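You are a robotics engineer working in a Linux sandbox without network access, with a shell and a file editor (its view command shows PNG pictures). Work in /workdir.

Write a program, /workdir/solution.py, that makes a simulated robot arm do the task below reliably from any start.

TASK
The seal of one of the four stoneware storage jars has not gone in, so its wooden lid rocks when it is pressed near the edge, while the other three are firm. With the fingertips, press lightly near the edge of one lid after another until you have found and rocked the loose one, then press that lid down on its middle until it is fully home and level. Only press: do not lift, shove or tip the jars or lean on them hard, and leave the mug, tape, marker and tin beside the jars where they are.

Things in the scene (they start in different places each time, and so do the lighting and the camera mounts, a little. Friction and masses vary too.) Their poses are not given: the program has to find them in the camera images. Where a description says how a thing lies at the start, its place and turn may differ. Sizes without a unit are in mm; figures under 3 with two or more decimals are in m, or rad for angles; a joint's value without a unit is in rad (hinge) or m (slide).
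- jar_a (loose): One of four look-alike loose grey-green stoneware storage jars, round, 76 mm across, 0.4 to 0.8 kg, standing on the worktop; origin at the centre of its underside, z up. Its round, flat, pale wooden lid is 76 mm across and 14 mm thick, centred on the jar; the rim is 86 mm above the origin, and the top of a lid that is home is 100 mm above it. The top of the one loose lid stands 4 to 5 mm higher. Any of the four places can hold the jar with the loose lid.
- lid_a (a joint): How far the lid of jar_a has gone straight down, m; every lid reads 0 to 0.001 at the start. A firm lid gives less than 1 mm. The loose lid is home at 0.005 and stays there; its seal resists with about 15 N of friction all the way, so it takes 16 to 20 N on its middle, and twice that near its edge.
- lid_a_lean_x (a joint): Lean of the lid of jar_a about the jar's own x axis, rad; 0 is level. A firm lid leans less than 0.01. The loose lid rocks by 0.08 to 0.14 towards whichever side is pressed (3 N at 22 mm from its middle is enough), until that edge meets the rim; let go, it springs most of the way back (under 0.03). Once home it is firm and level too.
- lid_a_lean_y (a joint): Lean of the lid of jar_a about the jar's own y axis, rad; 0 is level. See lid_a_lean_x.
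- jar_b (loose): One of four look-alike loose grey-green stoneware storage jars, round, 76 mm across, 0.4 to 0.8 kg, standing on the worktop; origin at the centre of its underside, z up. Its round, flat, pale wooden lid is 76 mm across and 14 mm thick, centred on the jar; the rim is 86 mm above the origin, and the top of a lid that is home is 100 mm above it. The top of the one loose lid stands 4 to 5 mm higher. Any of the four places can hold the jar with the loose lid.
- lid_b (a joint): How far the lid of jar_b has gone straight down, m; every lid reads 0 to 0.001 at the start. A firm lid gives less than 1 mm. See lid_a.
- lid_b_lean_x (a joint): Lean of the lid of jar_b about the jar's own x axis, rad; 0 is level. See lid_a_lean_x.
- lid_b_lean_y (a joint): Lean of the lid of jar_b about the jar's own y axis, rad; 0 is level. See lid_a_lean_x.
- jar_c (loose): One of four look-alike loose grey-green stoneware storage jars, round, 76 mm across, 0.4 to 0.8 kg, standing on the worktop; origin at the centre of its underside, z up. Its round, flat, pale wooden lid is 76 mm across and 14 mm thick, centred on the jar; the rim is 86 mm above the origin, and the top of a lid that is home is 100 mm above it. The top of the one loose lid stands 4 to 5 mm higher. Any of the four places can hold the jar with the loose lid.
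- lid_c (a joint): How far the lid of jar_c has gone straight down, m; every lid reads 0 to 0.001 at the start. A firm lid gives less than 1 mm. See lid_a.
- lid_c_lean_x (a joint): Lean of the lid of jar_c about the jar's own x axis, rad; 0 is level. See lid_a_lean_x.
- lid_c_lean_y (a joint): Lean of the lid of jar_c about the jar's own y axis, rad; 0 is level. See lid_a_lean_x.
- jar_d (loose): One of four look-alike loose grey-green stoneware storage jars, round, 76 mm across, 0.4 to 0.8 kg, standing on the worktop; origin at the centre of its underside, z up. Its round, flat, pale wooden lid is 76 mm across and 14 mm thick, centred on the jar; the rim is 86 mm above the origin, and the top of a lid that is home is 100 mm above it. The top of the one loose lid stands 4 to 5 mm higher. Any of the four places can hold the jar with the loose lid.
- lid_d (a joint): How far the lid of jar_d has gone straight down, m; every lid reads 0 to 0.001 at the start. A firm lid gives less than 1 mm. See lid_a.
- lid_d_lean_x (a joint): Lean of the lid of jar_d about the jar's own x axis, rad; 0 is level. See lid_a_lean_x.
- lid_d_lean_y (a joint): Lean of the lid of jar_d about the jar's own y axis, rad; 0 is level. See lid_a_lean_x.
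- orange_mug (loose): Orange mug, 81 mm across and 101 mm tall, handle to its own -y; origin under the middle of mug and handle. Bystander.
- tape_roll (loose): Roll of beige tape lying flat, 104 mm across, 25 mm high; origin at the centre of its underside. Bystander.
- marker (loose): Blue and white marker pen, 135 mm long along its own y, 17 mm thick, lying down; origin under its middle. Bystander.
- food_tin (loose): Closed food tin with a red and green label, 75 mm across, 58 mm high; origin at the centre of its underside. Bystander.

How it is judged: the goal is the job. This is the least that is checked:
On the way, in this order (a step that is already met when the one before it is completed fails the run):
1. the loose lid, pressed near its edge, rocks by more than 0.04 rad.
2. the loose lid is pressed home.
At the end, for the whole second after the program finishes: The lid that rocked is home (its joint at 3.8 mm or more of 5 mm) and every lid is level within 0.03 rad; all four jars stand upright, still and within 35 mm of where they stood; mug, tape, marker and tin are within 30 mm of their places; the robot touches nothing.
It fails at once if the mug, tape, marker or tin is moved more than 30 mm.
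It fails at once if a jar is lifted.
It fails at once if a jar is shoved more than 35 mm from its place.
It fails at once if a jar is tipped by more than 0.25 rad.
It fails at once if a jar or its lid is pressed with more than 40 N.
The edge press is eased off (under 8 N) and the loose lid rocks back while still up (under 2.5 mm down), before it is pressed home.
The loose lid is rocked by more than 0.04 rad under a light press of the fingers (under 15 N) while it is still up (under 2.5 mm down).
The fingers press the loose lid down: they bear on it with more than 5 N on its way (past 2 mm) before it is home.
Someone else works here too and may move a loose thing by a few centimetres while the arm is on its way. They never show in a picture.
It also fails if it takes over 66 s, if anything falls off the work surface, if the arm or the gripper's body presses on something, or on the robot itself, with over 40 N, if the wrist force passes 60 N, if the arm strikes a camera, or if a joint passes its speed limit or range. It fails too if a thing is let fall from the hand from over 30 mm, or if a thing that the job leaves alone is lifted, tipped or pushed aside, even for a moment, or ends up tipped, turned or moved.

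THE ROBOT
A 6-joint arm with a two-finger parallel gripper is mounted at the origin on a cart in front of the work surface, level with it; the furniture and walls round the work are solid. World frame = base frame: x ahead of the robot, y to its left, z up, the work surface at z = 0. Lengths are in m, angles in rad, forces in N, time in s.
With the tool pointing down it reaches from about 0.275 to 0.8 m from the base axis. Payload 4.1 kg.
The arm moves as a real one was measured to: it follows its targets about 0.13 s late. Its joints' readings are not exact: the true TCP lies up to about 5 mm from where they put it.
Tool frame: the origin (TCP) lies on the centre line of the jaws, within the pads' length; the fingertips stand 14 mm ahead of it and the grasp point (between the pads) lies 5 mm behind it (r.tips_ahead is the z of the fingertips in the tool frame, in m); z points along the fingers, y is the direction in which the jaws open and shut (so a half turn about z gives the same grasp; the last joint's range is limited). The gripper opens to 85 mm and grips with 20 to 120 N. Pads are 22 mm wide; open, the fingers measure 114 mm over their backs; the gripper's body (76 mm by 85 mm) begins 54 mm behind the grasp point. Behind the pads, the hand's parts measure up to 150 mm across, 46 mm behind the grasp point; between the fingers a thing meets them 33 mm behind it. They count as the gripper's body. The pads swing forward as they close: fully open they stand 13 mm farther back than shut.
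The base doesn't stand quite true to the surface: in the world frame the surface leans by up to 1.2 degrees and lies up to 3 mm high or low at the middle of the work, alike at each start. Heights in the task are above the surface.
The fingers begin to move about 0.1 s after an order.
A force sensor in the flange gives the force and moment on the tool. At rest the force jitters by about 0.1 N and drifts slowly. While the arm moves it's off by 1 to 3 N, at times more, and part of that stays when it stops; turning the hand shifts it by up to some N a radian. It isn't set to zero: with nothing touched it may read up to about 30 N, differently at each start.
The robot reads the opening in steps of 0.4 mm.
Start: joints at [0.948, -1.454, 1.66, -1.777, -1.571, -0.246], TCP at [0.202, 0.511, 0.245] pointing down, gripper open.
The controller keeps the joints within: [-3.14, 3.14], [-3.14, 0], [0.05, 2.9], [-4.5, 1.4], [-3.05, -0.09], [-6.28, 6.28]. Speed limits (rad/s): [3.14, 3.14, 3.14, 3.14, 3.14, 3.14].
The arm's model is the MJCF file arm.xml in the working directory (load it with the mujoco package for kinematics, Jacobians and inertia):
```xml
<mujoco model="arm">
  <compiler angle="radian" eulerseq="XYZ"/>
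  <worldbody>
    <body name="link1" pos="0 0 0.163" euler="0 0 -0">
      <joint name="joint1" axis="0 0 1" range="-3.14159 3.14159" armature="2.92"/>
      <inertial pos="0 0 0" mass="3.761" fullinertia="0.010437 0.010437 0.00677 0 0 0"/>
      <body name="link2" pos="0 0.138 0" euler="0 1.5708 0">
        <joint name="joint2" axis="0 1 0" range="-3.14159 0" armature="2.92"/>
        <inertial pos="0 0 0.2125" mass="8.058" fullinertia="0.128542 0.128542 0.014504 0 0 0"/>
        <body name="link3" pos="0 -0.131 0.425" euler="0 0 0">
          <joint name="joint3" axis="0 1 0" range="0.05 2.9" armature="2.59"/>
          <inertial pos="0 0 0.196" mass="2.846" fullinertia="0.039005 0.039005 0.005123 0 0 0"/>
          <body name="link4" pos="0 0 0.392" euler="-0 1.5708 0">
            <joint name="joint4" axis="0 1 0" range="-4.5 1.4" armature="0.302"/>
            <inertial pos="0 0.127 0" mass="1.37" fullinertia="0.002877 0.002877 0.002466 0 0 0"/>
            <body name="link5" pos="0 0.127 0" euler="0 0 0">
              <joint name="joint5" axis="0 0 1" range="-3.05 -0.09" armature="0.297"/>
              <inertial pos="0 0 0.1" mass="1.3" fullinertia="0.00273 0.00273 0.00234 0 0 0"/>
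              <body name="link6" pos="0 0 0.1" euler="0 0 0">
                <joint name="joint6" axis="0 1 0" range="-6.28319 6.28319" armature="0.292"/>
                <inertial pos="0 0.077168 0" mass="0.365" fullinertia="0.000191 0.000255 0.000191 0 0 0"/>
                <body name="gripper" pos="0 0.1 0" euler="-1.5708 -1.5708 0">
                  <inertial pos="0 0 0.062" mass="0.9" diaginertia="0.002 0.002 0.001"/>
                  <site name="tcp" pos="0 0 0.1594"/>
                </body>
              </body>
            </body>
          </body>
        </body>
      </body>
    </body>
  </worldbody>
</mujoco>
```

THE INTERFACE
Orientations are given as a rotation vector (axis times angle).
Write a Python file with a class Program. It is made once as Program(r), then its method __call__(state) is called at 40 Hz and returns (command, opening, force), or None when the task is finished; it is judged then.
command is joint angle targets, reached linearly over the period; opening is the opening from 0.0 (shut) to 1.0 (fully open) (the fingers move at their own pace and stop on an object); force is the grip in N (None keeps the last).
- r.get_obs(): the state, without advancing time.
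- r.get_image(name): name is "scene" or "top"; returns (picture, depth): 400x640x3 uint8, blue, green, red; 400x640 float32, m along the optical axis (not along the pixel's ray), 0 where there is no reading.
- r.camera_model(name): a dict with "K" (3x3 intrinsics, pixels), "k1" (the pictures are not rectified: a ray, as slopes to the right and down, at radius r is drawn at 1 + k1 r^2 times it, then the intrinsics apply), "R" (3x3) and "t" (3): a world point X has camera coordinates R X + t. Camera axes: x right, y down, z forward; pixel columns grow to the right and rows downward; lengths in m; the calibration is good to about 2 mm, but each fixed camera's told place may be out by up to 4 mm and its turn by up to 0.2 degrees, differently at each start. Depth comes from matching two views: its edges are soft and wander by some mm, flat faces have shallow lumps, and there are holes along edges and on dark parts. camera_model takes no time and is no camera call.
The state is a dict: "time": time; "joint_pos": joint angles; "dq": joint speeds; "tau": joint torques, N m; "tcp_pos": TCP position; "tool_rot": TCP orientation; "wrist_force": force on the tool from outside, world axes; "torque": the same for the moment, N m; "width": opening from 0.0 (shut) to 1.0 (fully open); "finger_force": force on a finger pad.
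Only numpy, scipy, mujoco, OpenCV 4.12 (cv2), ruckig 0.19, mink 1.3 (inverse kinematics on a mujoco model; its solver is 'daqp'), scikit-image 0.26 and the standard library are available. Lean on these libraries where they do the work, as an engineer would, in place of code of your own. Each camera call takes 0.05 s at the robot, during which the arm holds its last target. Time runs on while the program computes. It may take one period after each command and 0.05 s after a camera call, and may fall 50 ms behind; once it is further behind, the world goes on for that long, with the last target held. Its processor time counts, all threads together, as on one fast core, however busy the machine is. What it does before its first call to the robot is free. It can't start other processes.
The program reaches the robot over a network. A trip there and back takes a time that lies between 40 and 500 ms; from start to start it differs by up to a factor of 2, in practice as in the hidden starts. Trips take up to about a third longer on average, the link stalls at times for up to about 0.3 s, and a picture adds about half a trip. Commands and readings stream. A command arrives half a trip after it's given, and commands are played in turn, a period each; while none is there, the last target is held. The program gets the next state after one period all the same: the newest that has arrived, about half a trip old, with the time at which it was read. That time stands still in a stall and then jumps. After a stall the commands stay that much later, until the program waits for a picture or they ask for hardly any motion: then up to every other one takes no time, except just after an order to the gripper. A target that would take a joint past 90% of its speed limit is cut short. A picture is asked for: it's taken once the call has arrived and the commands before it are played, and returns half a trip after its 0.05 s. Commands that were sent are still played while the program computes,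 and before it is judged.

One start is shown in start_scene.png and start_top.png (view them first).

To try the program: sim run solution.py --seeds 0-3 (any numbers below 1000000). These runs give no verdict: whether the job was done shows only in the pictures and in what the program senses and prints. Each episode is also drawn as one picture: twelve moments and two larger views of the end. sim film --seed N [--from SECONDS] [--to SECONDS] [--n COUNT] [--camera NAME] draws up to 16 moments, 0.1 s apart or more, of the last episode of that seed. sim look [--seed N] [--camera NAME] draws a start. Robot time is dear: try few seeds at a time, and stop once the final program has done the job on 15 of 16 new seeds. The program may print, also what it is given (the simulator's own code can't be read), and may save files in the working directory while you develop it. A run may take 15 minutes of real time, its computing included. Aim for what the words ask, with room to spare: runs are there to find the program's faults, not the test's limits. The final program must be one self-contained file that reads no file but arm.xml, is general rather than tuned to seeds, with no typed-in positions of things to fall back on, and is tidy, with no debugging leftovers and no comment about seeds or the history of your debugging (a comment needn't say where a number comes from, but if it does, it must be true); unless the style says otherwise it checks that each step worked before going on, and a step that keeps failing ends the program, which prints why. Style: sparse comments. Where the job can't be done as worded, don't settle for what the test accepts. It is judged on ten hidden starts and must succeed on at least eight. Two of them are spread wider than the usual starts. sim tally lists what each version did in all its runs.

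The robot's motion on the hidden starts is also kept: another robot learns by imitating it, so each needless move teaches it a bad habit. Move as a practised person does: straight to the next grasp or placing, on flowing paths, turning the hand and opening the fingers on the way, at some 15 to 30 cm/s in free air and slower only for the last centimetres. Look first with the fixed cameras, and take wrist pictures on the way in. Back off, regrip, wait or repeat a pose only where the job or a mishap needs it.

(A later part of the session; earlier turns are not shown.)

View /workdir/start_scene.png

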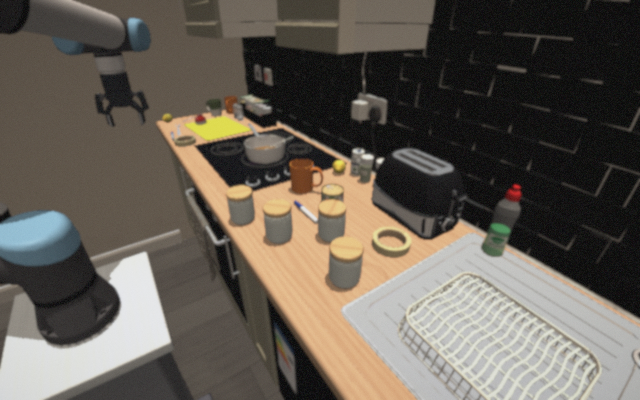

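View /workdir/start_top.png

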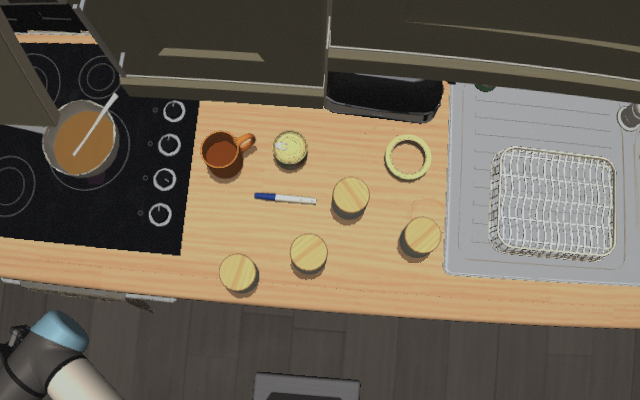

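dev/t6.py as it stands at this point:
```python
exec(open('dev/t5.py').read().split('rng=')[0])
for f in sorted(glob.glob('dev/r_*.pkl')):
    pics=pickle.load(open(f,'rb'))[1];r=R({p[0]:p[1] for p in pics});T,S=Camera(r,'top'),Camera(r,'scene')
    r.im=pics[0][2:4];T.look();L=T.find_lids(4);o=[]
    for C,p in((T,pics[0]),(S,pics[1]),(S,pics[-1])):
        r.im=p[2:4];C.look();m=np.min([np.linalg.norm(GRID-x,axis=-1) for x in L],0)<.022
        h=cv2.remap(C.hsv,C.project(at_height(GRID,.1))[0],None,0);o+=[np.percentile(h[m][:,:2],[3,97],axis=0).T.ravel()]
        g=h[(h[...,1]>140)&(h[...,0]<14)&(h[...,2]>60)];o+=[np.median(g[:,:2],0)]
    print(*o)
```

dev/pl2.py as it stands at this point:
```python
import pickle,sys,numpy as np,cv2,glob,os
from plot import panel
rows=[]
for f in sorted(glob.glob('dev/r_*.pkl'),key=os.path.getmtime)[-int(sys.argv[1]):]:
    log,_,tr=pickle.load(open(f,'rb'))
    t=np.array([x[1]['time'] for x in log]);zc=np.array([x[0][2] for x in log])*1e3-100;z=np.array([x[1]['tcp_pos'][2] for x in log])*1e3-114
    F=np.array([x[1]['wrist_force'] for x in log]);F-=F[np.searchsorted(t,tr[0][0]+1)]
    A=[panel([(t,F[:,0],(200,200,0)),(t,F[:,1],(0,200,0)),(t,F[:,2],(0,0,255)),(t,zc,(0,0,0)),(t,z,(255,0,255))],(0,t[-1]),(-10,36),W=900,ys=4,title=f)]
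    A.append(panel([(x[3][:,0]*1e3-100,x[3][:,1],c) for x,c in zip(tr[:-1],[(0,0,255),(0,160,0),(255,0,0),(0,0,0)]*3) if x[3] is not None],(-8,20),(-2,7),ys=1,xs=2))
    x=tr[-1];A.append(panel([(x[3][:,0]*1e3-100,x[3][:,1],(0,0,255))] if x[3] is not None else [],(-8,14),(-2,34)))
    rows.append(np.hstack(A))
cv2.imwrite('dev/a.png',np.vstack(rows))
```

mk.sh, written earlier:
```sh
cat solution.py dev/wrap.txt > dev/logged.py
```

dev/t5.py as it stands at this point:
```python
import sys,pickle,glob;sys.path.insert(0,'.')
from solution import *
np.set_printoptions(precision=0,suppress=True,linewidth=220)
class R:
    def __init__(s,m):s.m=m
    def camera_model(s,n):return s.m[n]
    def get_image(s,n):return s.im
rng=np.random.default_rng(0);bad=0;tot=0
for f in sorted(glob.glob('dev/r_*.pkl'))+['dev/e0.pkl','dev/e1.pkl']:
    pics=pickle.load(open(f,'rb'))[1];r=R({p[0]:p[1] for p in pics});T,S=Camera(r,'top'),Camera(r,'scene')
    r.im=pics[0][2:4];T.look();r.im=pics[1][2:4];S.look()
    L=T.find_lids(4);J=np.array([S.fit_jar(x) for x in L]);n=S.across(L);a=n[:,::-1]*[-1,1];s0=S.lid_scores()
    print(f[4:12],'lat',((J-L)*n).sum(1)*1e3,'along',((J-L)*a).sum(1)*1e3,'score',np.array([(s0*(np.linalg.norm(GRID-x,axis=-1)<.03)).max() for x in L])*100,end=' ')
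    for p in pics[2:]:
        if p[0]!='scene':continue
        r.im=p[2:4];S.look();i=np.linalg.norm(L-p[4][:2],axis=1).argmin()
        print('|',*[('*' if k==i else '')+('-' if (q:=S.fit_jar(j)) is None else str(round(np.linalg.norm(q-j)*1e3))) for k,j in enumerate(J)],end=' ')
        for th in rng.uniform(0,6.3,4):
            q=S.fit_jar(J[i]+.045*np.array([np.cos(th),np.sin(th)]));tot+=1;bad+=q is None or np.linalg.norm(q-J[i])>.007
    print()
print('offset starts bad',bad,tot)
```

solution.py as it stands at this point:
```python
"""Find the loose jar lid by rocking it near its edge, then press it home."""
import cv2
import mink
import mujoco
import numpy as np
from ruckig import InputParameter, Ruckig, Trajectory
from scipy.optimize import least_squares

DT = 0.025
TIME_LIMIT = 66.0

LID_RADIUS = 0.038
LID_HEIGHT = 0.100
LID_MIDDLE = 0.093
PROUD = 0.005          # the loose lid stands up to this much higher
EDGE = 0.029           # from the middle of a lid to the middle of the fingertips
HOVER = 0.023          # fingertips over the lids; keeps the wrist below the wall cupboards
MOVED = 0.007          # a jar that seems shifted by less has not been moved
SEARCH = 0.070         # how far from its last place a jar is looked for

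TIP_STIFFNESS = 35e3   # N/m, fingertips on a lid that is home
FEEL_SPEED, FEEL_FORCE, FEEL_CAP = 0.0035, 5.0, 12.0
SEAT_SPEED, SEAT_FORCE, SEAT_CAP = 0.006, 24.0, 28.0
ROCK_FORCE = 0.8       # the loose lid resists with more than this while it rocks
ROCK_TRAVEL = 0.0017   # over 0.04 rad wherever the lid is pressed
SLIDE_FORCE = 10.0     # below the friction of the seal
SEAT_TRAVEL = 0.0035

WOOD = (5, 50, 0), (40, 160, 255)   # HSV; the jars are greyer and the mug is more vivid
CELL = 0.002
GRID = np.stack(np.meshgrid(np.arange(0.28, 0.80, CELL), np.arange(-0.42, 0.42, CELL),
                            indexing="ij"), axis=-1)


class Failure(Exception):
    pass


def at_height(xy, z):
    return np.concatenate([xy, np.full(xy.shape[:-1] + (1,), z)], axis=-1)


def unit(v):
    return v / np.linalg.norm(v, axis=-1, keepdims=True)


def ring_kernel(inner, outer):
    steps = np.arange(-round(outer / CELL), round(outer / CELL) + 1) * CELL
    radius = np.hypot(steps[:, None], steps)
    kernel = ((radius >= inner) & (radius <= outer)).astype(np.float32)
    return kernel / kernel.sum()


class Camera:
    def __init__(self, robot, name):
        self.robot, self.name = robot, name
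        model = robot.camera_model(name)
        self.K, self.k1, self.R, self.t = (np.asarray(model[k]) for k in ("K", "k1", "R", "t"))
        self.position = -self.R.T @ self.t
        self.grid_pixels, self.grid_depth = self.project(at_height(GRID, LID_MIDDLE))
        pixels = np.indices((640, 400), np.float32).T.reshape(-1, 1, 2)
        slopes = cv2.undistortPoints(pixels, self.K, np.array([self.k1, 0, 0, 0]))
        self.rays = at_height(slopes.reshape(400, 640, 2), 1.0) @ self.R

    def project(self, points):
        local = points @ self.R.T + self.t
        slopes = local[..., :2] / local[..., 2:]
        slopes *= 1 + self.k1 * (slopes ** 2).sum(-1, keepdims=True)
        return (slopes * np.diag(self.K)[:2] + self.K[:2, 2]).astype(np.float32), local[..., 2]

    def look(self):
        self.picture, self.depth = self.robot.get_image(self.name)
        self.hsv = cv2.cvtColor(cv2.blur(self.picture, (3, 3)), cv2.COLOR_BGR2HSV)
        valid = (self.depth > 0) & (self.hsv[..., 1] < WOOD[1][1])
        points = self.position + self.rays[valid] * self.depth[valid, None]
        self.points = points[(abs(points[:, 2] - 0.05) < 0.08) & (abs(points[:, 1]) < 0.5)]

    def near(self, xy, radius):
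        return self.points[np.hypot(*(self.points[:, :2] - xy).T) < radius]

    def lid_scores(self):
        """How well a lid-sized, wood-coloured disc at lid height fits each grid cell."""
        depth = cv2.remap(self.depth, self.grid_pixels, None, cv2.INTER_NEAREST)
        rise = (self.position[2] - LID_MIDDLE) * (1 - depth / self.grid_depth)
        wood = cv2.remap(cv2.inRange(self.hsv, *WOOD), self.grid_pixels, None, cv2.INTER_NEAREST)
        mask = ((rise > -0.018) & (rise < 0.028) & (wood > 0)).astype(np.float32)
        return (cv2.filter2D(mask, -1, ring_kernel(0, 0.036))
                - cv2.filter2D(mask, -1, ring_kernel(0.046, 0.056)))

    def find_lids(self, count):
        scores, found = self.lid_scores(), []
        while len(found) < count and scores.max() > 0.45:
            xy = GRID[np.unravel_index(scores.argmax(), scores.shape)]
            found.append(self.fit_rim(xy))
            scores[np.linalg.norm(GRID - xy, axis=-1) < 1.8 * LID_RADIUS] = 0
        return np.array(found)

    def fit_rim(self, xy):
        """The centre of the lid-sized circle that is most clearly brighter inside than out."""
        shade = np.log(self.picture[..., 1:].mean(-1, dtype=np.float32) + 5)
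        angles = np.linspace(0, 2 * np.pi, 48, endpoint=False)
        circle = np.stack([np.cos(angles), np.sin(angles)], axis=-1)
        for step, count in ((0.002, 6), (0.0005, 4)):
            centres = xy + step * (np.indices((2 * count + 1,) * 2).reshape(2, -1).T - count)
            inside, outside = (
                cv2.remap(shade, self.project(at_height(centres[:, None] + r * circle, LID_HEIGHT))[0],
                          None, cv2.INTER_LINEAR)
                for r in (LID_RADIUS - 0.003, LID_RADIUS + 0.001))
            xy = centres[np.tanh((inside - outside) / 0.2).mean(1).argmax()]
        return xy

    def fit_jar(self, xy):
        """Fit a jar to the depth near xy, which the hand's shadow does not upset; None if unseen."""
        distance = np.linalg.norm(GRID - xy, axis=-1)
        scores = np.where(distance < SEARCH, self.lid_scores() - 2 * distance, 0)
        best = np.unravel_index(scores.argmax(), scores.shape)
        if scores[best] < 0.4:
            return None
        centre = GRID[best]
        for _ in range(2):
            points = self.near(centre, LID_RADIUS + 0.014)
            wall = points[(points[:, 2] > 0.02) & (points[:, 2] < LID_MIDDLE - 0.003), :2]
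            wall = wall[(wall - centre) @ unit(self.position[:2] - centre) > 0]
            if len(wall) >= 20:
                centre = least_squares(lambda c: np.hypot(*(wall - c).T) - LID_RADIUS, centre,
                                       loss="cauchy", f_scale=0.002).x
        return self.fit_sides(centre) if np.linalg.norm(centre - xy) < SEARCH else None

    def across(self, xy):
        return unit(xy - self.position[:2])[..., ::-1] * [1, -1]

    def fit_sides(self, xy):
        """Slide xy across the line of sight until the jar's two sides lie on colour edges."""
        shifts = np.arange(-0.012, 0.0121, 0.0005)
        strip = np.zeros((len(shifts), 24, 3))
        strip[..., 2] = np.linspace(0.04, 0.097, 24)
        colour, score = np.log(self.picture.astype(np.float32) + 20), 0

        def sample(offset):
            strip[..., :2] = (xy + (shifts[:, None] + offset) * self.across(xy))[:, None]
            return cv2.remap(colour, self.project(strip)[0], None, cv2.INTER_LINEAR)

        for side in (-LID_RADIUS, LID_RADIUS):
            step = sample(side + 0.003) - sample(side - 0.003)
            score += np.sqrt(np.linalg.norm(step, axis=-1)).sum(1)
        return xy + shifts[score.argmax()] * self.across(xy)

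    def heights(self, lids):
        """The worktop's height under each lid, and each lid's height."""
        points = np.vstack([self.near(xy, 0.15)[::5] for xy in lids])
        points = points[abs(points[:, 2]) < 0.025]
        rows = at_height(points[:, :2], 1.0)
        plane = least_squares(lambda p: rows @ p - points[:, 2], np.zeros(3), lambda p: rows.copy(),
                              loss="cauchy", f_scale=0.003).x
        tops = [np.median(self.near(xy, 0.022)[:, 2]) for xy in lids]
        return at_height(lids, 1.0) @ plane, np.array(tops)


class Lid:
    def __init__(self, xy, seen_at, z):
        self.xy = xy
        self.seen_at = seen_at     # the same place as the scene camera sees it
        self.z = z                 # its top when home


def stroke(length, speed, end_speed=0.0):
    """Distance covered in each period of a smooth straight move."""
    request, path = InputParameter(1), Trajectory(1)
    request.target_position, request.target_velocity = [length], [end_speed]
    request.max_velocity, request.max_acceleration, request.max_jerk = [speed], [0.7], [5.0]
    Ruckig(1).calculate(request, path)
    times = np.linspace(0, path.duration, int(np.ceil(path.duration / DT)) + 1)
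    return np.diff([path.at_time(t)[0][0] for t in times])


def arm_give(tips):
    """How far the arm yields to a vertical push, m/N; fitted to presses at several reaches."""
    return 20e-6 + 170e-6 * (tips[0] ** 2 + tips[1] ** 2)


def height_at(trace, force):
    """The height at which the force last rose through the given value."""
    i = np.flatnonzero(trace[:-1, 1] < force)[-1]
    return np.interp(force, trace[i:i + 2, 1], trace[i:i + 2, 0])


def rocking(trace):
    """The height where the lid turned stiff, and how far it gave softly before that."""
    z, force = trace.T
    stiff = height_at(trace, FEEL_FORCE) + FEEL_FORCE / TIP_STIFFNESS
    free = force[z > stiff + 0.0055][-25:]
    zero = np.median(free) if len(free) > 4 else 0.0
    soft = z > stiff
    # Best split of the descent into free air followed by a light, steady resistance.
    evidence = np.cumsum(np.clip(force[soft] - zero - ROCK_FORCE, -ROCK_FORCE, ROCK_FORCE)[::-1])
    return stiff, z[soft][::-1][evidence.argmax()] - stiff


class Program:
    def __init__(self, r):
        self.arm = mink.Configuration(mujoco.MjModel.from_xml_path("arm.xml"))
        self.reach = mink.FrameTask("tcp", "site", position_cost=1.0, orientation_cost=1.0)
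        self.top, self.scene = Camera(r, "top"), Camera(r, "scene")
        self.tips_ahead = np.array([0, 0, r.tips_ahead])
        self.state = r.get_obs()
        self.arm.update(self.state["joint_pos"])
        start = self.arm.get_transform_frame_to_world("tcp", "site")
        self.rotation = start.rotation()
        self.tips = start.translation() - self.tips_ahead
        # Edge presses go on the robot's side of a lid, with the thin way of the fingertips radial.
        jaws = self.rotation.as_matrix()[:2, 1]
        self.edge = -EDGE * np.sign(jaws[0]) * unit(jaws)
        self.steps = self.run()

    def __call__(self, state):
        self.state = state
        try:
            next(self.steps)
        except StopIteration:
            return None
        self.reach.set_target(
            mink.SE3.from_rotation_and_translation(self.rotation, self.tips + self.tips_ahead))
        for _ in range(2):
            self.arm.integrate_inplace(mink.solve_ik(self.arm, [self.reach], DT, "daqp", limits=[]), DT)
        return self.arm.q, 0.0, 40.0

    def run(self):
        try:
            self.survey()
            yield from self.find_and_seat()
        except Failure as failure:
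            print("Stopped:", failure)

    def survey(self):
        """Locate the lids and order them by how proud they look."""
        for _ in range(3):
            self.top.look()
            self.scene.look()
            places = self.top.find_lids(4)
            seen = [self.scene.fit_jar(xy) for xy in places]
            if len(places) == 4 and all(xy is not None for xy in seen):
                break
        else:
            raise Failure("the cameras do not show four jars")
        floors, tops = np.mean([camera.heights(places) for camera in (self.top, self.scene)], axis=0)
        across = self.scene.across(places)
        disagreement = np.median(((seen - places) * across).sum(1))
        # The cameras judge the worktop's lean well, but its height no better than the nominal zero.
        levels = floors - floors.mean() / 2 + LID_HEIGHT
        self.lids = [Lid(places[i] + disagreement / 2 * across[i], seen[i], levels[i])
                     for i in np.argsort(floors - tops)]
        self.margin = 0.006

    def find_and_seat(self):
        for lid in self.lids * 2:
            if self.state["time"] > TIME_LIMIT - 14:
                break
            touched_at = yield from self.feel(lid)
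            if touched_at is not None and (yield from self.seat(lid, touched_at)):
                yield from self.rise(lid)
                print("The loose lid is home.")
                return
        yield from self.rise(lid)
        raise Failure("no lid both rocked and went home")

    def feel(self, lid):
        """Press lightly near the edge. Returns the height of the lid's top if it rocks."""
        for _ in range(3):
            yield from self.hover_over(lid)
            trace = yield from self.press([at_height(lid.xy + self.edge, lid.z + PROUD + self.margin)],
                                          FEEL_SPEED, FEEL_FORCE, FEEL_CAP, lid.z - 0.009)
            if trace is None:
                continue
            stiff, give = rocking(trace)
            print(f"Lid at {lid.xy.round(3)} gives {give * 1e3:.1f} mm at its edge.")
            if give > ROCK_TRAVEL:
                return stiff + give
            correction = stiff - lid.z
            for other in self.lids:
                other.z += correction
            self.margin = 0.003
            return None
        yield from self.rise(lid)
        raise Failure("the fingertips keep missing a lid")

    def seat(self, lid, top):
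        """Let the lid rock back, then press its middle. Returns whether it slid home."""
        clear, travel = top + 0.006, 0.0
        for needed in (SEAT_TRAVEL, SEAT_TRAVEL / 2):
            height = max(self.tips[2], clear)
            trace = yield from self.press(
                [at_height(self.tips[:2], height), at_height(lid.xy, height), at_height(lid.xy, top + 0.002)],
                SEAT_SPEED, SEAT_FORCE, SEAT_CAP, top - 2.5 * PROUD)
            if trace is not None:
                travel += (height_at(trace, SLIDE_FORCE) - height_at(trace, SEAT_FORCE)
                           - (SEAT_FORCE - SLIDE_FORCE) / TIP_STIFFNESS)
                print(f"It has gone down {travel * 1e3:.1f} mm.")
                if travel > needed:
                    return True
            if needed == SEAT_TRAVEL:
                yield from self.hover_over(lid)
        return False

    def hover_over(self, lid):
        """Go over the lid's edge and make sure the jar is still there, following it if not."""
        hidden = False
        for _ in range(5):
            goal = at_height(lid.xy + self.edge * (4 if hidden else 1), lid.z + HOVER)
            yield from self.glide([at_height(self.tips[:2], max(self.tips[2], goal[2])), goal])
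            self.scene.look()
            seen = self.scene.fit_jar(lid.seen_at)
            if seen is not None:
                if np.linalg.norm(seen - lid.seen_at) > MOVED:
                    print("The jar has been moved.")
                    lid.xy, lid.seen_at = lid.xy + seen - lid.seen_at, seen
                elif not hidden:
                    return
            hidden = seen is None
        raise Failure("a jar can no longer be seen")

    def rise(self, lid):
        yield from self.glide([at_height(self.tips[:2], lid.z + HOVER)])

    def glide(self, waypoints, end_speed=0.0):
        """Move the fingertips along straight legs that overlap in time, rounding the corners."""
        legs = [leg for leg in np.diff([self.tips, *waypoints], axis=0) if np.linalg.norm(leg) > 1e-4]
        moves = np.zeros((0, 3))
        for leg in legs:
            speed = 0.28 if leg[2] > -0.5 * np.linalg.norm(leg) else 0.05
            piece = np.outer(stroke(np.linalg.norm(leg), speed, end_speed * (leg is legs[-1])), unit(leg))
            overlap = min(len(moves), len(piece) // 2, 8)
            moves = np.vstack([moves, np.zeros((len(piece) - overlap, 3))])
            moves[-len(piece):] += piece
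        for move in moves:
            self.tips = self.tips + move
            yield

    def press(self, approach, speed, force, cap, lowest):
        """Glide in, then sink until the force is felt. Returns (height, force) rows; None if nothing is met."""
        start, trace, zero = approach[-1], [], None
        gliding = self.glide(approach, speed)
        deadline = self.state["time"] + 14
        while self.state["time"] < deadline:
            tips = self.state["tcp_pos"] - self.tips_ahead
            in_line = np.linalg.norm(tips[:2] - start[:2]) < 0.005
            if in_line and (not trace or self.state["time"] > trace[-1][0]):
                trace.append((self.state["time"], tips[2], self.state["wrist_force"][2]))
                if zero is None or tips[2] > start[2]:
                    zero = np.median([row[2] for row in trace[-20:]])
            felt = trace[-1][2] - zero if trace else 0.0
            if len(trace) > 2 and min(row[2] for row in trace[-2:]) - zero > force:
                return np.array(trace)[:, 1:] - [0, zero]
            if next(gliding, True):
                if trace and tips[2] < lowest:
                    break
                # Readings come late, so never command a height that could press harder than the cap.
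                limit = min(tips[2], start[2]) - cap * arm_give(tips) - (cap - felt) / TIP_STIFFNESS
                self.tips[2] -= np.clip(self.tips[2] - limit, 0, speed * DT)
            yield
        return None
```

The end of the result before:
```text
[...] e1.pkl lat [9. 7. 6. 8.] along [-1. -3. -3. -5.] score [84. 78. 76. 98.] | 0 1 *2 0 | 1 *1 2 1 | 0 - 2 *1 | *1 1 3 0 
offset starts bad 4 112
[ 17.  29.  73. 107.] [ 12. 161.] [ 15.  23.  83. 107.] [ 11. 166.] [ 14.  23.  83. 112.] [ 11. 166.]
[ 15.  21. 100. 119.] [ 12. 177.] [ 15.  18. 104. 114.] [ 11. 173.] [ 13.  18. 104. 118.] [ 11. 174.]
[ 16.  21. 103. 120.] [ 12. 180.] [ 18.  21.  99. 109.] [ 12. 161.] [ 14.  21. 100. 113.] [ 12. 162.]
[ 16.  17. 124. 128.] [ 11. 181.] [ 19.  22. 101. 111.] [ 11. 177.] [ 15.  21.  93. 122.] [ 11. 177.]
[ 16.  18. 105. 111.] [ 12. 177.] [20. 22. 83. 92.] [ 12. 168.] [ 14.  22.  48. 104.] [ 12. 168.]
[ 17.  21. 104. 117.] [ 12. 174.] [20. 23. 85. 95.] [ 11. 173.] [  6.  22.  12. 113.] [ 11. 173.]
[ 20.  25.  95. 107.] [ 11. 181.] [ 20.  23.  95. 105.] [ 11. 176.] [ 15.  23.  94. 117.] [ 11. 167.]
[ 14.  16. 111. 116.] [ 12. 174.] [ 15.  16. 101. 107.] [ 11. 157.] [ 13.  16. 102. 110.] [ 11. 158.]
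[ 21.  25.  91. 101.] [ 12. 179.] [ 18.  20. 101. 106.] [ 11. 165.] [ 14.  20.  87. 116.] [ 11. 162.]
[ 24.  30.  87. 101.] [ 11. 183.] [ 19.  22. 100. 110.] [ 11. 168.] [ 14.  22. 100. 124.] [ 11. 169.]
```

```bash
cd /workdir; python3 - <<'E'
s=open('solution.py').read()
def rep(a,b):
    global s
    assert s.count(a)==1,a
    s=s.replace(a,b)
rep("WOOD = (5, 50, 0), (40, 160, 255)   # HSV; the jars are greyer and the mug is more vivid\n","WOOD = (5, 50, 0), (50, 190, 255)       # HSV ranges\nORANGE = (0, 138, 0), (13, 255, 255)\n")
rep('''        self.hsv = cv2.cvtColor(cv2.blur(self.picture, (3, 3)), cv2.COLOR_BGR2HSV)
        valid = (self.depth > 0) & (self.hsv[..., 1] < WOOD[1][1])
''','''        hsv = cv2.cvtColor(cv2.blur(self.picture, (3, 3)), cv2.COLOR_BGR2HSV)
        mug = cv2.inRange(hsv, *ORANGE)
        self.wood = cv2.inRange(hsv, *WOOD) & ~mug
        valid = (self.depth > 0) & (mug == 0)
''')
rep("cv2.remap(cv2.inRange(self.hsv, *WOOD), ","cv2.remap(self.wood, ")
open('solution.py','w').write(s)
E
python3 dev/t5.py; cat > dev/t6.py <<'E'
exec(open('dev/t5.py').read().split('rng=')[0])
pics=pickle.load(open('dev/r_0.5580.pkl','rb'))[1];r=R({p[0]:p[1] for p in pics});T,S=Camera(r,'top'),Camera(r,'scene')
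r.im=pics[0][2:4];T.look();L=T.find_lids(4);x=L[L[:,1].argmax()];o=[]
fs=S.fit_sides
for p in pics[1:]:
    r.im=p[2:4];S.look();S.fit_sides=lambda c:c;a=S.fit_jar(x);b=fs(a);print((a-x)*1e3,(b-x)*1e3)
    u,v=S.project(at_height(x,.08))[0].astype(int);im=cv2.resize(p[2][v-30:v+30,u-30:u+30],None,fx=10,fy=10,interpolation=2)
    for sd in(-1,1):
        for z in(.04,.097): cv2.circle(im,tuple(((S.project(at_height(b+sd*.038*S.across(b),z))[0]-[u-30,v-30]+.5)*10).astype(int).tolist()),4,(255,0,0),-1)
    o.append(im)
cv2.imwrite('dev/a.png',np.hstack(o))
E
python3 dev/t6.py
```

View /workdir/dev/a.png

```text
r_0.5554 lat [-0.  1.  1.  0.] along [8. 5. 5. 6.] score [91. 97. 85. 99.] | 0 0 *0 1 | 0 1 *0 1 
r_0.5580 lat [-5. -6. -7. -3.] along [-0.  1. -1. -2.] score [94. 84. 86. 91.] | 1 0 *0 0 | 0 1 *10 0 
r_0.5642 lat [-2.  2.  1. -0.] along [ 4.  2. -1.  6.] score [94. 89. 96. 81.] | *1 0 0 1 | *2 0 0 1 
r_0.5727 lat [9. 7. 6. 8.] along [-1. -3. -3. -5.] score [84. 78. 76. 98.] | *0 0 1 1 | *2 1 2 0 
r_0.5912 lat [-1. -0. -0. -0.] along [6. 8. 5. 8.] score [92. 82. 95. 85.] | *1 0 0 - | *3 0 0 2 
r_0.5997 lat [-7. -4. -1. -4.] along [6. 4. 4. 4.] score [86. 88. 93. 90.] | - 1 0 *0 | - 0 0 *3 
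r_0.6086 lat [5. 3. 3. 5.] along [7. 8. 5. 4.] score [86. 77. 92. 93.] | *0 1 1 1 | *2 0 0 1 
r_0.6131 lat [-4.  1.  2. -1.] along [-4. -2. -2. -0.] score [74. 93. 97. 78.] | *1 0 0 1 | *2 0 1 1 
r_0.6367 lat [0. 4. 3. 5.] along [7. 6. 8. 1.] score [73. 95. 77. 99.] | 1 *1 42 1 | 1 *3 3 0 
r_0.6387 lat [4. 5. 4. 6.] along [5. 3. 6. 3.] score [78. 95. 81. 98.] | *0 0 5 0 | *2 1 0 0 
e0.pkl lat [-4.  1.  2. -1.] along [-4. -2. -2. -0.] score [74. 93. 97. 78.] | *1 0 0 0 | - 0 0 *0 | 2 *1 0 1 | 2 1 *1 1 
e1.pkl lat [9. 7. 6. 8.] along [-1. -3. -3. -5.] score [84. 78. 76. 98.] | 0 1 *2 0 | 1 *1 2 1 | 0 - 2 *1 | *1 1 3 0 
offset starts bad 4 112
[-5.  1.] [-7.  2.]
[-6.  1.] [-7.  2.]
[-5.  1.] [ 2. -3.]
```

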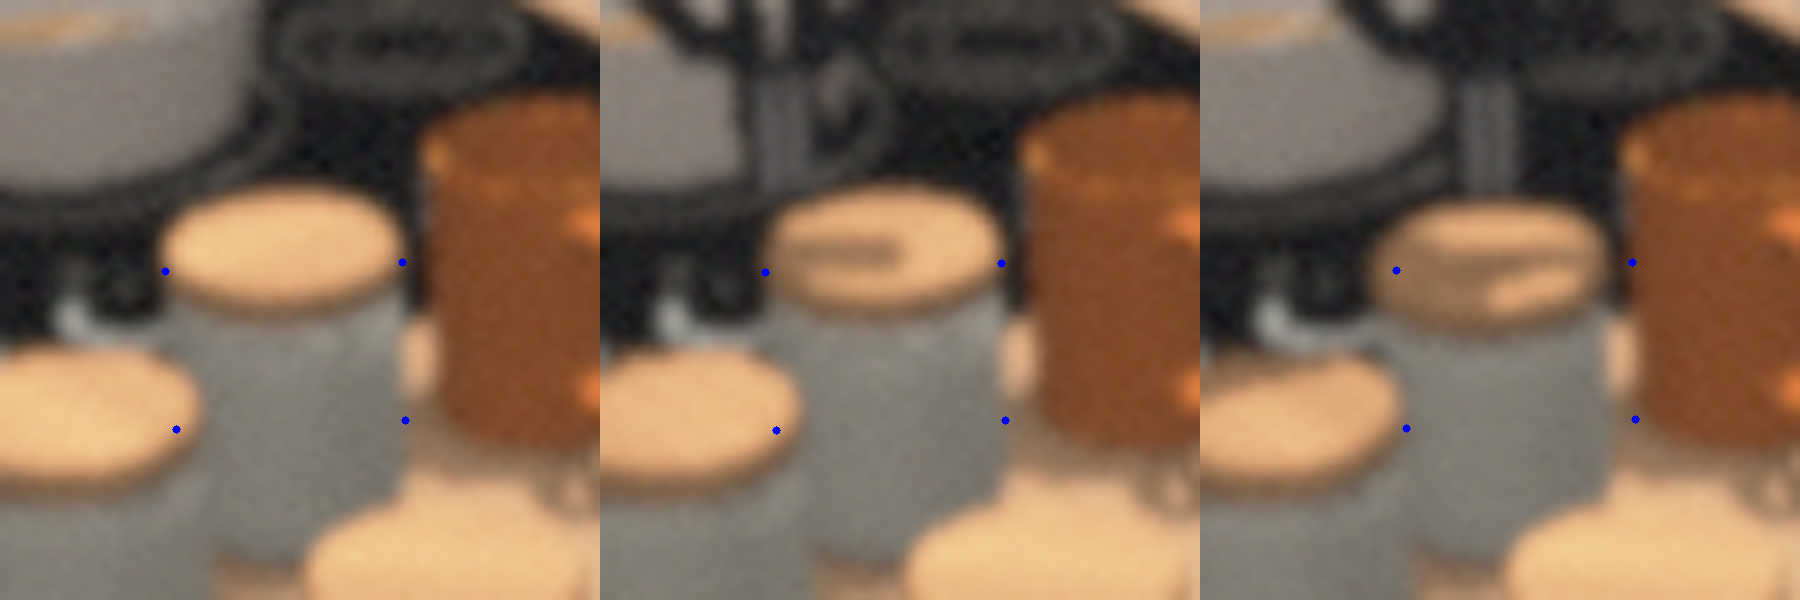

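```bash
cd /workdir; python3 - <<'E'
s=open('solution.py').read()
def rep(a,b):
    global s
    assert s.count(a)==1,a
    s=s.replace(a,b)
rep("np.arange(-0.012, 0.0121, 0.0005)","np.linspace(-0.006, 0.006, 25)")
rep("MOVED = 0.007 ","MOVED = 0.010 ")
a=s.index("        hidden = False");b=s.index('        raise Failure("a jar can no')
s=s[:a]+'''        hidden = moved = False
        for _ in range(5):
            goal = at_height(lid.xy + self.edge * (4 if hidden else 1), lid.z + HOVER)
            yield from self.glide([at_height(self.tips[:2], max(self.tips[2], goal[2])), goal])
            self.scene.look()
            seen = self.scene.fit_jar(lid.seen_at)
            if seen is not None:
                shift = seen - lid.seen_at
                in_place = np.linalg.norm(shift) < MOVED
                if moved or not in_place:
                    print(f"Following the jar by {np.linalg.norm(shift) * 1e3:.0f} mm.")
                    lid.xy, lid.seen_at, moved = lid.xy + shift, seen, True
                if in_place and not hidden:
                    return
            hidden = seen is None
'''+s[b:]
open('solution.py','w').write(s)
E
python3 dev/t5.py | tail -12; sh dev/mk.sh; cat dev/logged.py - > dev/fault.py <<'E'
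_Q=Program
class Program(_Q):
    def survey(s):
        super().survey();s.lids=s.lids[::-1];k=int(float(s.id)*1e4)
        for i,l in enumerate(s.lids):
            th=k+i*1.57
            if i==3 and k%2: th=np.radians(244)
            d=.04*np.array([np.cos(th),np.sin(th)]);print('true',l.xy.round(3),'fake',d.round(3));l.xy=l.xy+d;l.seen_at=l.seen_at+d
E
sim run dev/fault.py --seeds 10-12; python3 dev/pl2.py 3
```

View /workdir/dev/a.png

```text
r_0.5580 lat [-5. -6. -7. -3.] along [-0.  1. -1. -2.] score [94. 84. 86. 91.] | 1 0 *0 0 | 0 1 *1 0 
r_0.5642 lat [-2.  2.  1. -0.] along [ 4.  2. -1.  6.] score [94. 89. 96. 81.] | *1 0 0 1 | *2 0 0 1 
r_0.5727 lat [9. 7. 6. 8.] along [-1. -3. -3. -5.] score [84. 78. 76. 98.] | *0 0 1 1 | *2 1 2 0 
r_0.5912 lat [-1. -0. -0. -0.] along [6. 8. 5. 8.] score [92. 82. 95. 85.] | *1 0 0 - | *3 0 0 2 
r_0.5997 lat [-7. -4. -1. -4.] along [6. 4. 4. 4.] score [86. 88. 93. 90.] | - 1 0 *0 | - 0 0 *3 
r_0.6086 lat [5. 3. 3. 5.] along [7. 8. 5. 4.] score [86. 77. 92. 93.] | *0 1 1 1 | *2 0 0 1 
r_0.6131 lat [-3.  1.  2. -1.] along [-4. -2. -2. -0.] score [74. 93. 97. 78.] | *2 0 0 1 | *2 0 1 1 
r_0.6367 lat [0. 4. 3. 5.] along [7. 6. 8. 1.] score [73. 95. 77. 99.] | 1 *1 42 1 | 1 *3 3 0 
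r_0.6387 lat [4. 5. 4. 6.] along [5. 3. 6. 3.] score [78. 95. 81. 98.] | *0 0 5 0 | *2 1 0 0 
e0.pkl lat [-3.  1.  2. -1.] along [-4. -2. -2. -0.] score [74. 93. 97. 78.] | *1 0 0 0 | - 0 0 *0 | 1 *1 0 1 | 2 1 *1 1 
e1.pkl lat [9. 7. 6. 8.] along [-1. -3. -3. -5.] score [84. 78. 76. 98.] | 0 1 *2 0 | 1 *1 2 1 | 0 - 2 *1 | *1 1 3 0 
offset starts bad 0 112
seed 10: ran (32.86 s, 0.24 s of it while the program computed)
  peaks (forces smoothed over 0.04 s; joint_speed as a share of its limit): {'wrist_N': 28.18, 'joint_speed': 0.19}
  printed:
    0.5806 [([0.572, 0.033], 0.1034), ([0.48, 0.092], 0.1027), ([0.508, -0.145], 0.0996), ([0.562, 0.192], 0.1056)]
    true [0.562 0.192] fake [0.038 0.013]
    true [ 0.508 -0.145] fake [-0.013  0.038]
    true [0.48  0.092] fake [-0.038 -0.013]
    true [0.572 0.033] fake [ 0.013 -0.038]
    Following the jar by 41 mm.
    Following the jar by 1 mm.
      press 3.8-9.7 [0.5355 0.2016 0.1166] [0.1009 5.4352]
    Lid at [0.563 0.191] gives 0.1 mm at its edge.
    Following the jar by 40 mm.
    Following the jar by 0 mm.
      press 12.7-15.7 [ 0.4814 -0.1343  0.1031] [0.0967 6.1891]
    Lid at [ 0.508 -0.145] gives 0.1 mm at its edge.
    Following the jar by 40 mm.
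    Following the jar by 0 mm.
      press 18.3-22.1 [0.4527 0.1022 0.108 ] [0.0984 6.1213]
    Lid at [0.48  0.092] gives 0.1 mm at its edge.
    Following the jar by 40 mm.
    Following the jar by 0 mm.
      press 24.4-27.6 [0.5456 0.0434 0.1073] [0.1007 5.5003]
    Lid at [0.573 0.033] gives 3.8 mm at its edge.
      press 27.6-30.7 [0.5726 0.0327 0.1067] [ 0.0995 25.0146]
    It has gone down 4.8 mm.
    The loose lid is home.
seed 11: ran (34.12 s, 0.12 s of it while the program computed)
  peaks (forces smoothed over 0.04 s; joint_speed as a share of its limit): {'wrist_N': 28.4, 'joint_speed': 0.23}
  printed:
    0.5923 [([0.453, 0.205], 0.0979), ([0.434, -0.129], 0.0939), ([0.624, -0.098], 0.0971), ([0.567, 0.114], 0.0986)]
    true [0.567 0.114] fake [-0.018 -0.036]
    true [ 0.624 -0.098] fake [ 0.036 -0.018]
    true [ 0.434 -0.129] fake [0.018 0.036]
    true [0.453 0.205] fake [-0.018 -0.036]
    Following the jar by 40 mm.
    Following the jar by 1 mm.
      press 4.1-8.3 [0.5404 0.1256 0.1096] [0.1001 6.5024]
    Lid at [0.567 0.115] gives 0.2 mm at its edge.
    Following the jar by 40 mm.
    Following the jar by 0 mm.
      press 11.1-14.7 [ 0.5973 -0.0877  0.1068] [0.099  5.5013]
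    Lid at [ 0.624 -0.098] gives 0.1 mm at its edge.
    Following the jar by 40 mm.
    Following the jar by 0 mm.
      press 17.3-21.8 [ 0.4073 -0.1182  0.1041] [0.0956 6.015 ]
    Lid at [ 0.434 -0.129] gives 0.1 mm at its edge.
    Following the jar by 39 mm.
    Following the jar by 0 mm.
      press 24.8-28.7 [0.4261 0.215  0.1078] [0.1    6.3828]
    Lid at [0.453 0.204] gives 3.6 mm at its edge.
      press 28.7-31.9 [0.4531 0.2043 0.1058] [ 0.0993 25.4166]
    It has gone down 4.3 mm.
    The loose lid is home.
seed 12: ran (32.17 s, 0.19 s of it while the program computed)
  peaks (forces smoothed over 0.04 s; joint_speed as a share of its limit): {'wrist_N': 28.63, 'joint_speed': 0.2}
  printed:
    0.5735 [([0.476, 0.227], 0.1003), ([0.54, 0.009], 0.0988), ([0.52, -0.124], 0.0969), ([0.512, 0.114], 0.0996)]
    true [0.512 0.114] fake [ 0.001 -0.04 ]
    true [ 0.52  -0.124] fake [0.04  0.001]
    true [0.54  0.009] fake [-0.001  0.04 ]
    true [0.476 0.227] fake [-0.018 -0.036]
    Following the jar by 41 mm.
    Following the jar by 3 mm.
      press 4.1-8.7 [0.4838 0.1243 0.1106] [0.0991 6.7089]
    Lid at [0.511 0.114] gives 0.1 mm at its edge.
    Following the jar by 41 mm.
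    Following the jar by 0 mm.
      press 11.3-14.8 [ 0.4919 -0.1133  0.1047] [0.0971 5.4098]
    Lid at [ 0.519 -0.124] gives 0.1 mm at its edge.
    Following the jar by 40 mm.
    Following the jar by 1 mm.
      press 17.2-20.9 [0.5136 0.0199 0.1072] [0.0986 5.5621]
    Lid at [0.541 0.009] gives 0.2 mm at its edge.
    Following the jar by 39 mm.
    Following the jar by 3 mm.
      press 23.4-26.5 [0.4517 0.2366 0.1082] [0.1021 5.733 ]
    Lid at [0.479 0.226] gives 2.7 mm at its edge.
      press 26.5-29.9 [0.4787 0.2259 0.1069] [ 0.1    24.5991]
    It has gone down 4.6 mm.
    The loose lid is home.
seed 10 drawn, picture: /workdir/pics/film_19_10.png
seed 11 drawn, picture: /workdir/pics/film_19_11.png
seed 12 drawn, picture: /workdir/pics/film_19_12.png
3 run
```

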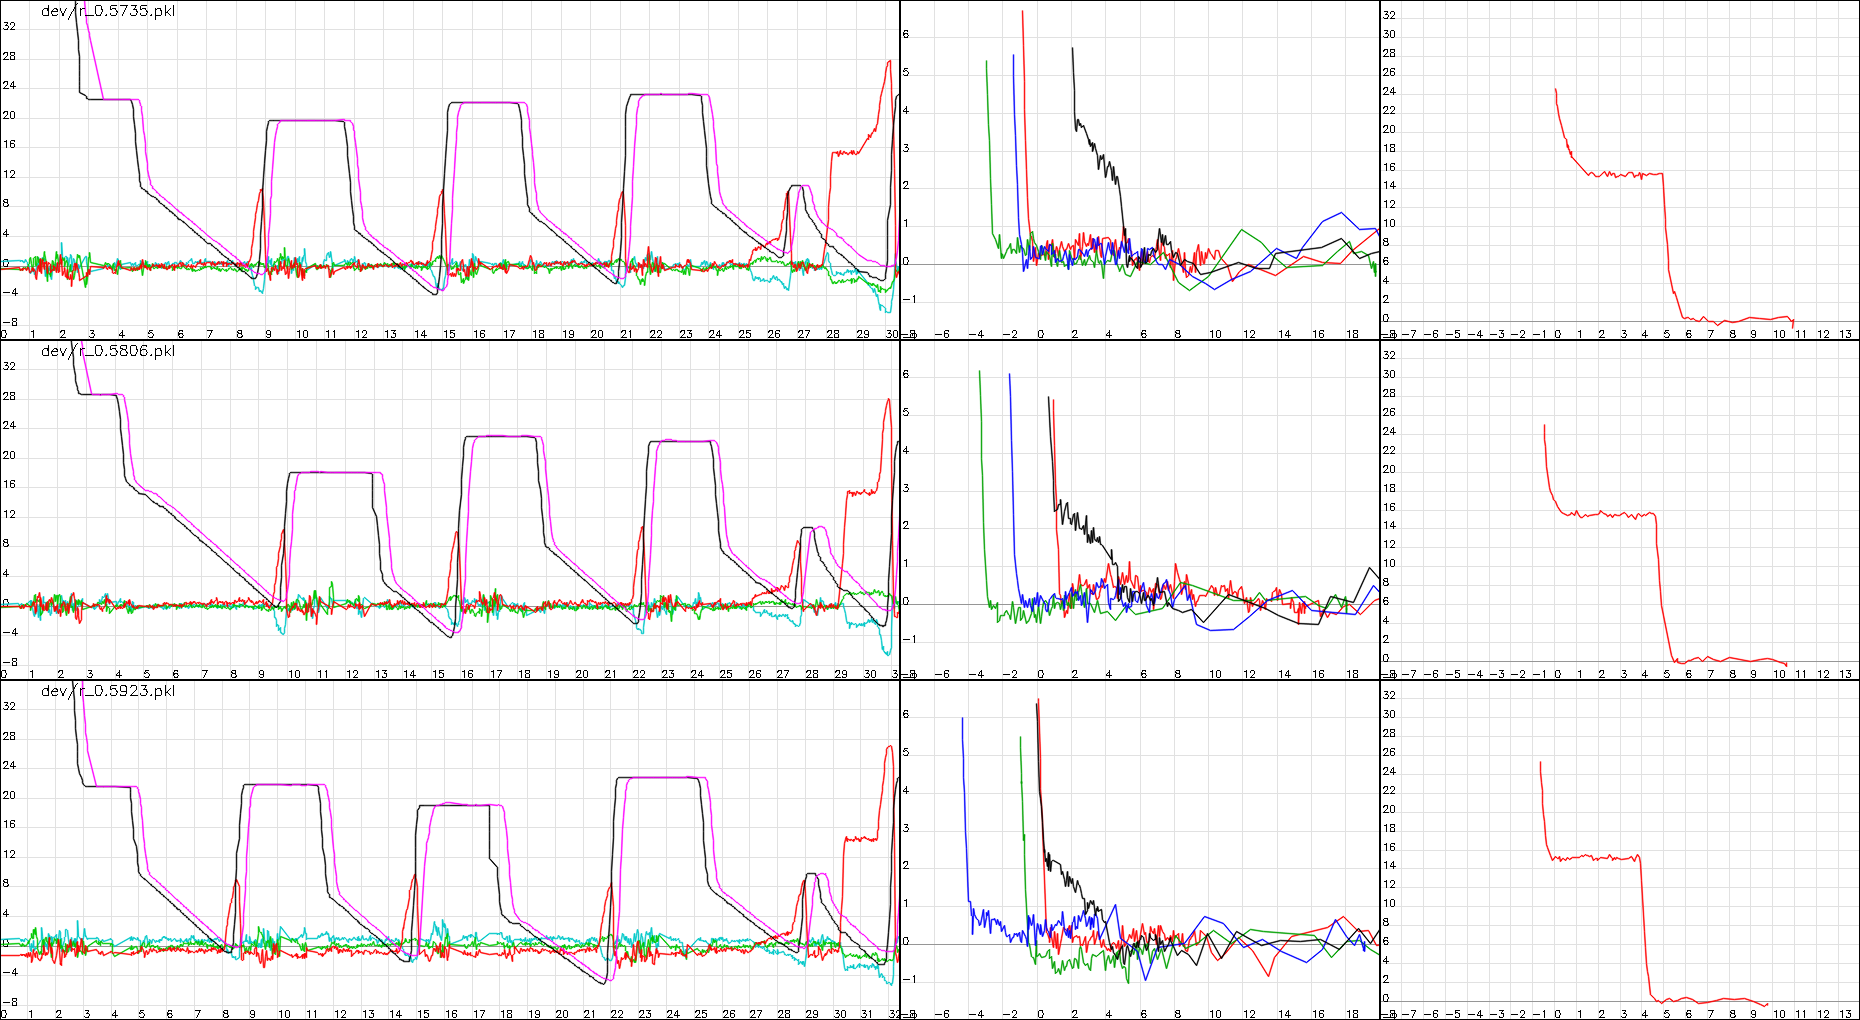

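```bash
cd /workdir; cat > dev/t7.py <<'E'
exec(open('dev/t5.py').read().split('rng=')[0])
np.set_printoptions(precision=1)
ims=[]
for f in sorted(glob.glob('dev/r_*.pkl')):
    log,pics,tr=pickle.load(open(f,'rb'));r=R({p[0]:p[1] for p in pics});S=Camera(r,'scene')
    o=[]
    for p in pics[-2:]:
        r.im=p[2:4];S.look();tip=p[4];n=S.across(tip[:2]);P=(S.position+S.rays*S.depth[...,None])[S.depth>0]
        Q=P[(np.hypot(*(P[:,:2]-tip[:2]).T)<.03)&(P[:,2]>tip[2]+.004)&(P[:,2]<tip[2]+.034)]
        lat=np.mean((Q[:,:2]-tip[:2])@n);o.append(lat)
    j=S.fit_jar(tip[:2]);x=tr[-2][3]
    print(f[6:12],tip[:2]*1e3,'finger lat',np.array(o)*1e3,'jar lat %.1f'%((j-tip[:2])@n*1e3),'err %.1f'%((np.mean(o)-(j-tip[:2])@n)*1e3),'give %.1f'%(rocking(x)[1]*1e3),'tail %.1f'%((height_at(tr[-1][3],16.5)-height_at(tr[-1][3],23))*1e3))
    u,v=S.project(tip-[0,0,.01])[0].astype(int);ims.append(cv2.resize(p[2][v-24:v+24,u-24:u+24],None,fx=7,fy=7,interpolation=2));cv2.putText(ims[-1],f[6:12],(5,330),0,.6,(0,255,0))
while len(ims)%5:ims.append(ims[0]*0)
cv2.imwrite('dev/a.png',np.vstack([np.hstack(ims[i:i+5]) for i in range(0,len(ims),5)]))
E
python3 dev/t7.py
```

View /workdir/dev/a.png

```text
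0.5554 [632.3 -31.2] finger lat [-0.5  1.4] jar lat 1.3 err -0.9 give 3.2 tail 0.5
0.5580 [610.1 189.8] finger lat [-6.3 -0.3] jar lat -3.5 err 0.2 give 3.2 tail 0.8
0.5642 [462.1 168.5] finger lat [-3.   0.2] jar lat 0.2 err -1.6 give 3.3 tail 0.5
0.5727 [ 595.3 -141.7] finger lat [-0.1  2.2] jar lat 6.8 err -5.7 give 3.9 tail 0.4
0.5735 [478.7 225.9] finger lat [-1.6 -1.7] jar lat -1.2 err -0.4 give 2.7 tail 1.1
0.5806 [572.6  32.7] finger lat [1.  2.7] jar lat 3.3 err -1.5 give 3.8 tail 0.5
0.5912 [445.4  -7. ] finger lat [-3.9 -1.7] jar lat 1.6 err -4.4 give 3.5 tail 0.4
0.5923 [453.1 204.3] finger lat [-3.7 -3.4] jar lat 0.9 err -4.5 give 3.6 tail 0.2
0.5997 [474.5 -33. ] finger lat [-5.2 -3.6] jar lat 0.7 err -5.1 give 3.9 tail 0.5
0.6086 [548.8 -30.6] finger lat [-1.5 -0.3] jar lat 5.0 err -5.9 give 3.6 tail 0.2
0.6131 [514.9 211.5] finger lat [-4.7 -1.3] jar lat -1.7 err -1.3 give 3.0 tail 0.8
0.6367 [ 522.4 -147. ] finger lat [-6.6 -3.8] jar lat 4.7 err -9.9 give 4.0 tail 0.6
0.6387 [462.2  93.1] finger lat [-2.2 -0.5] jar lat 3.5 err -4.8 give 3.3 tail 0.4
```

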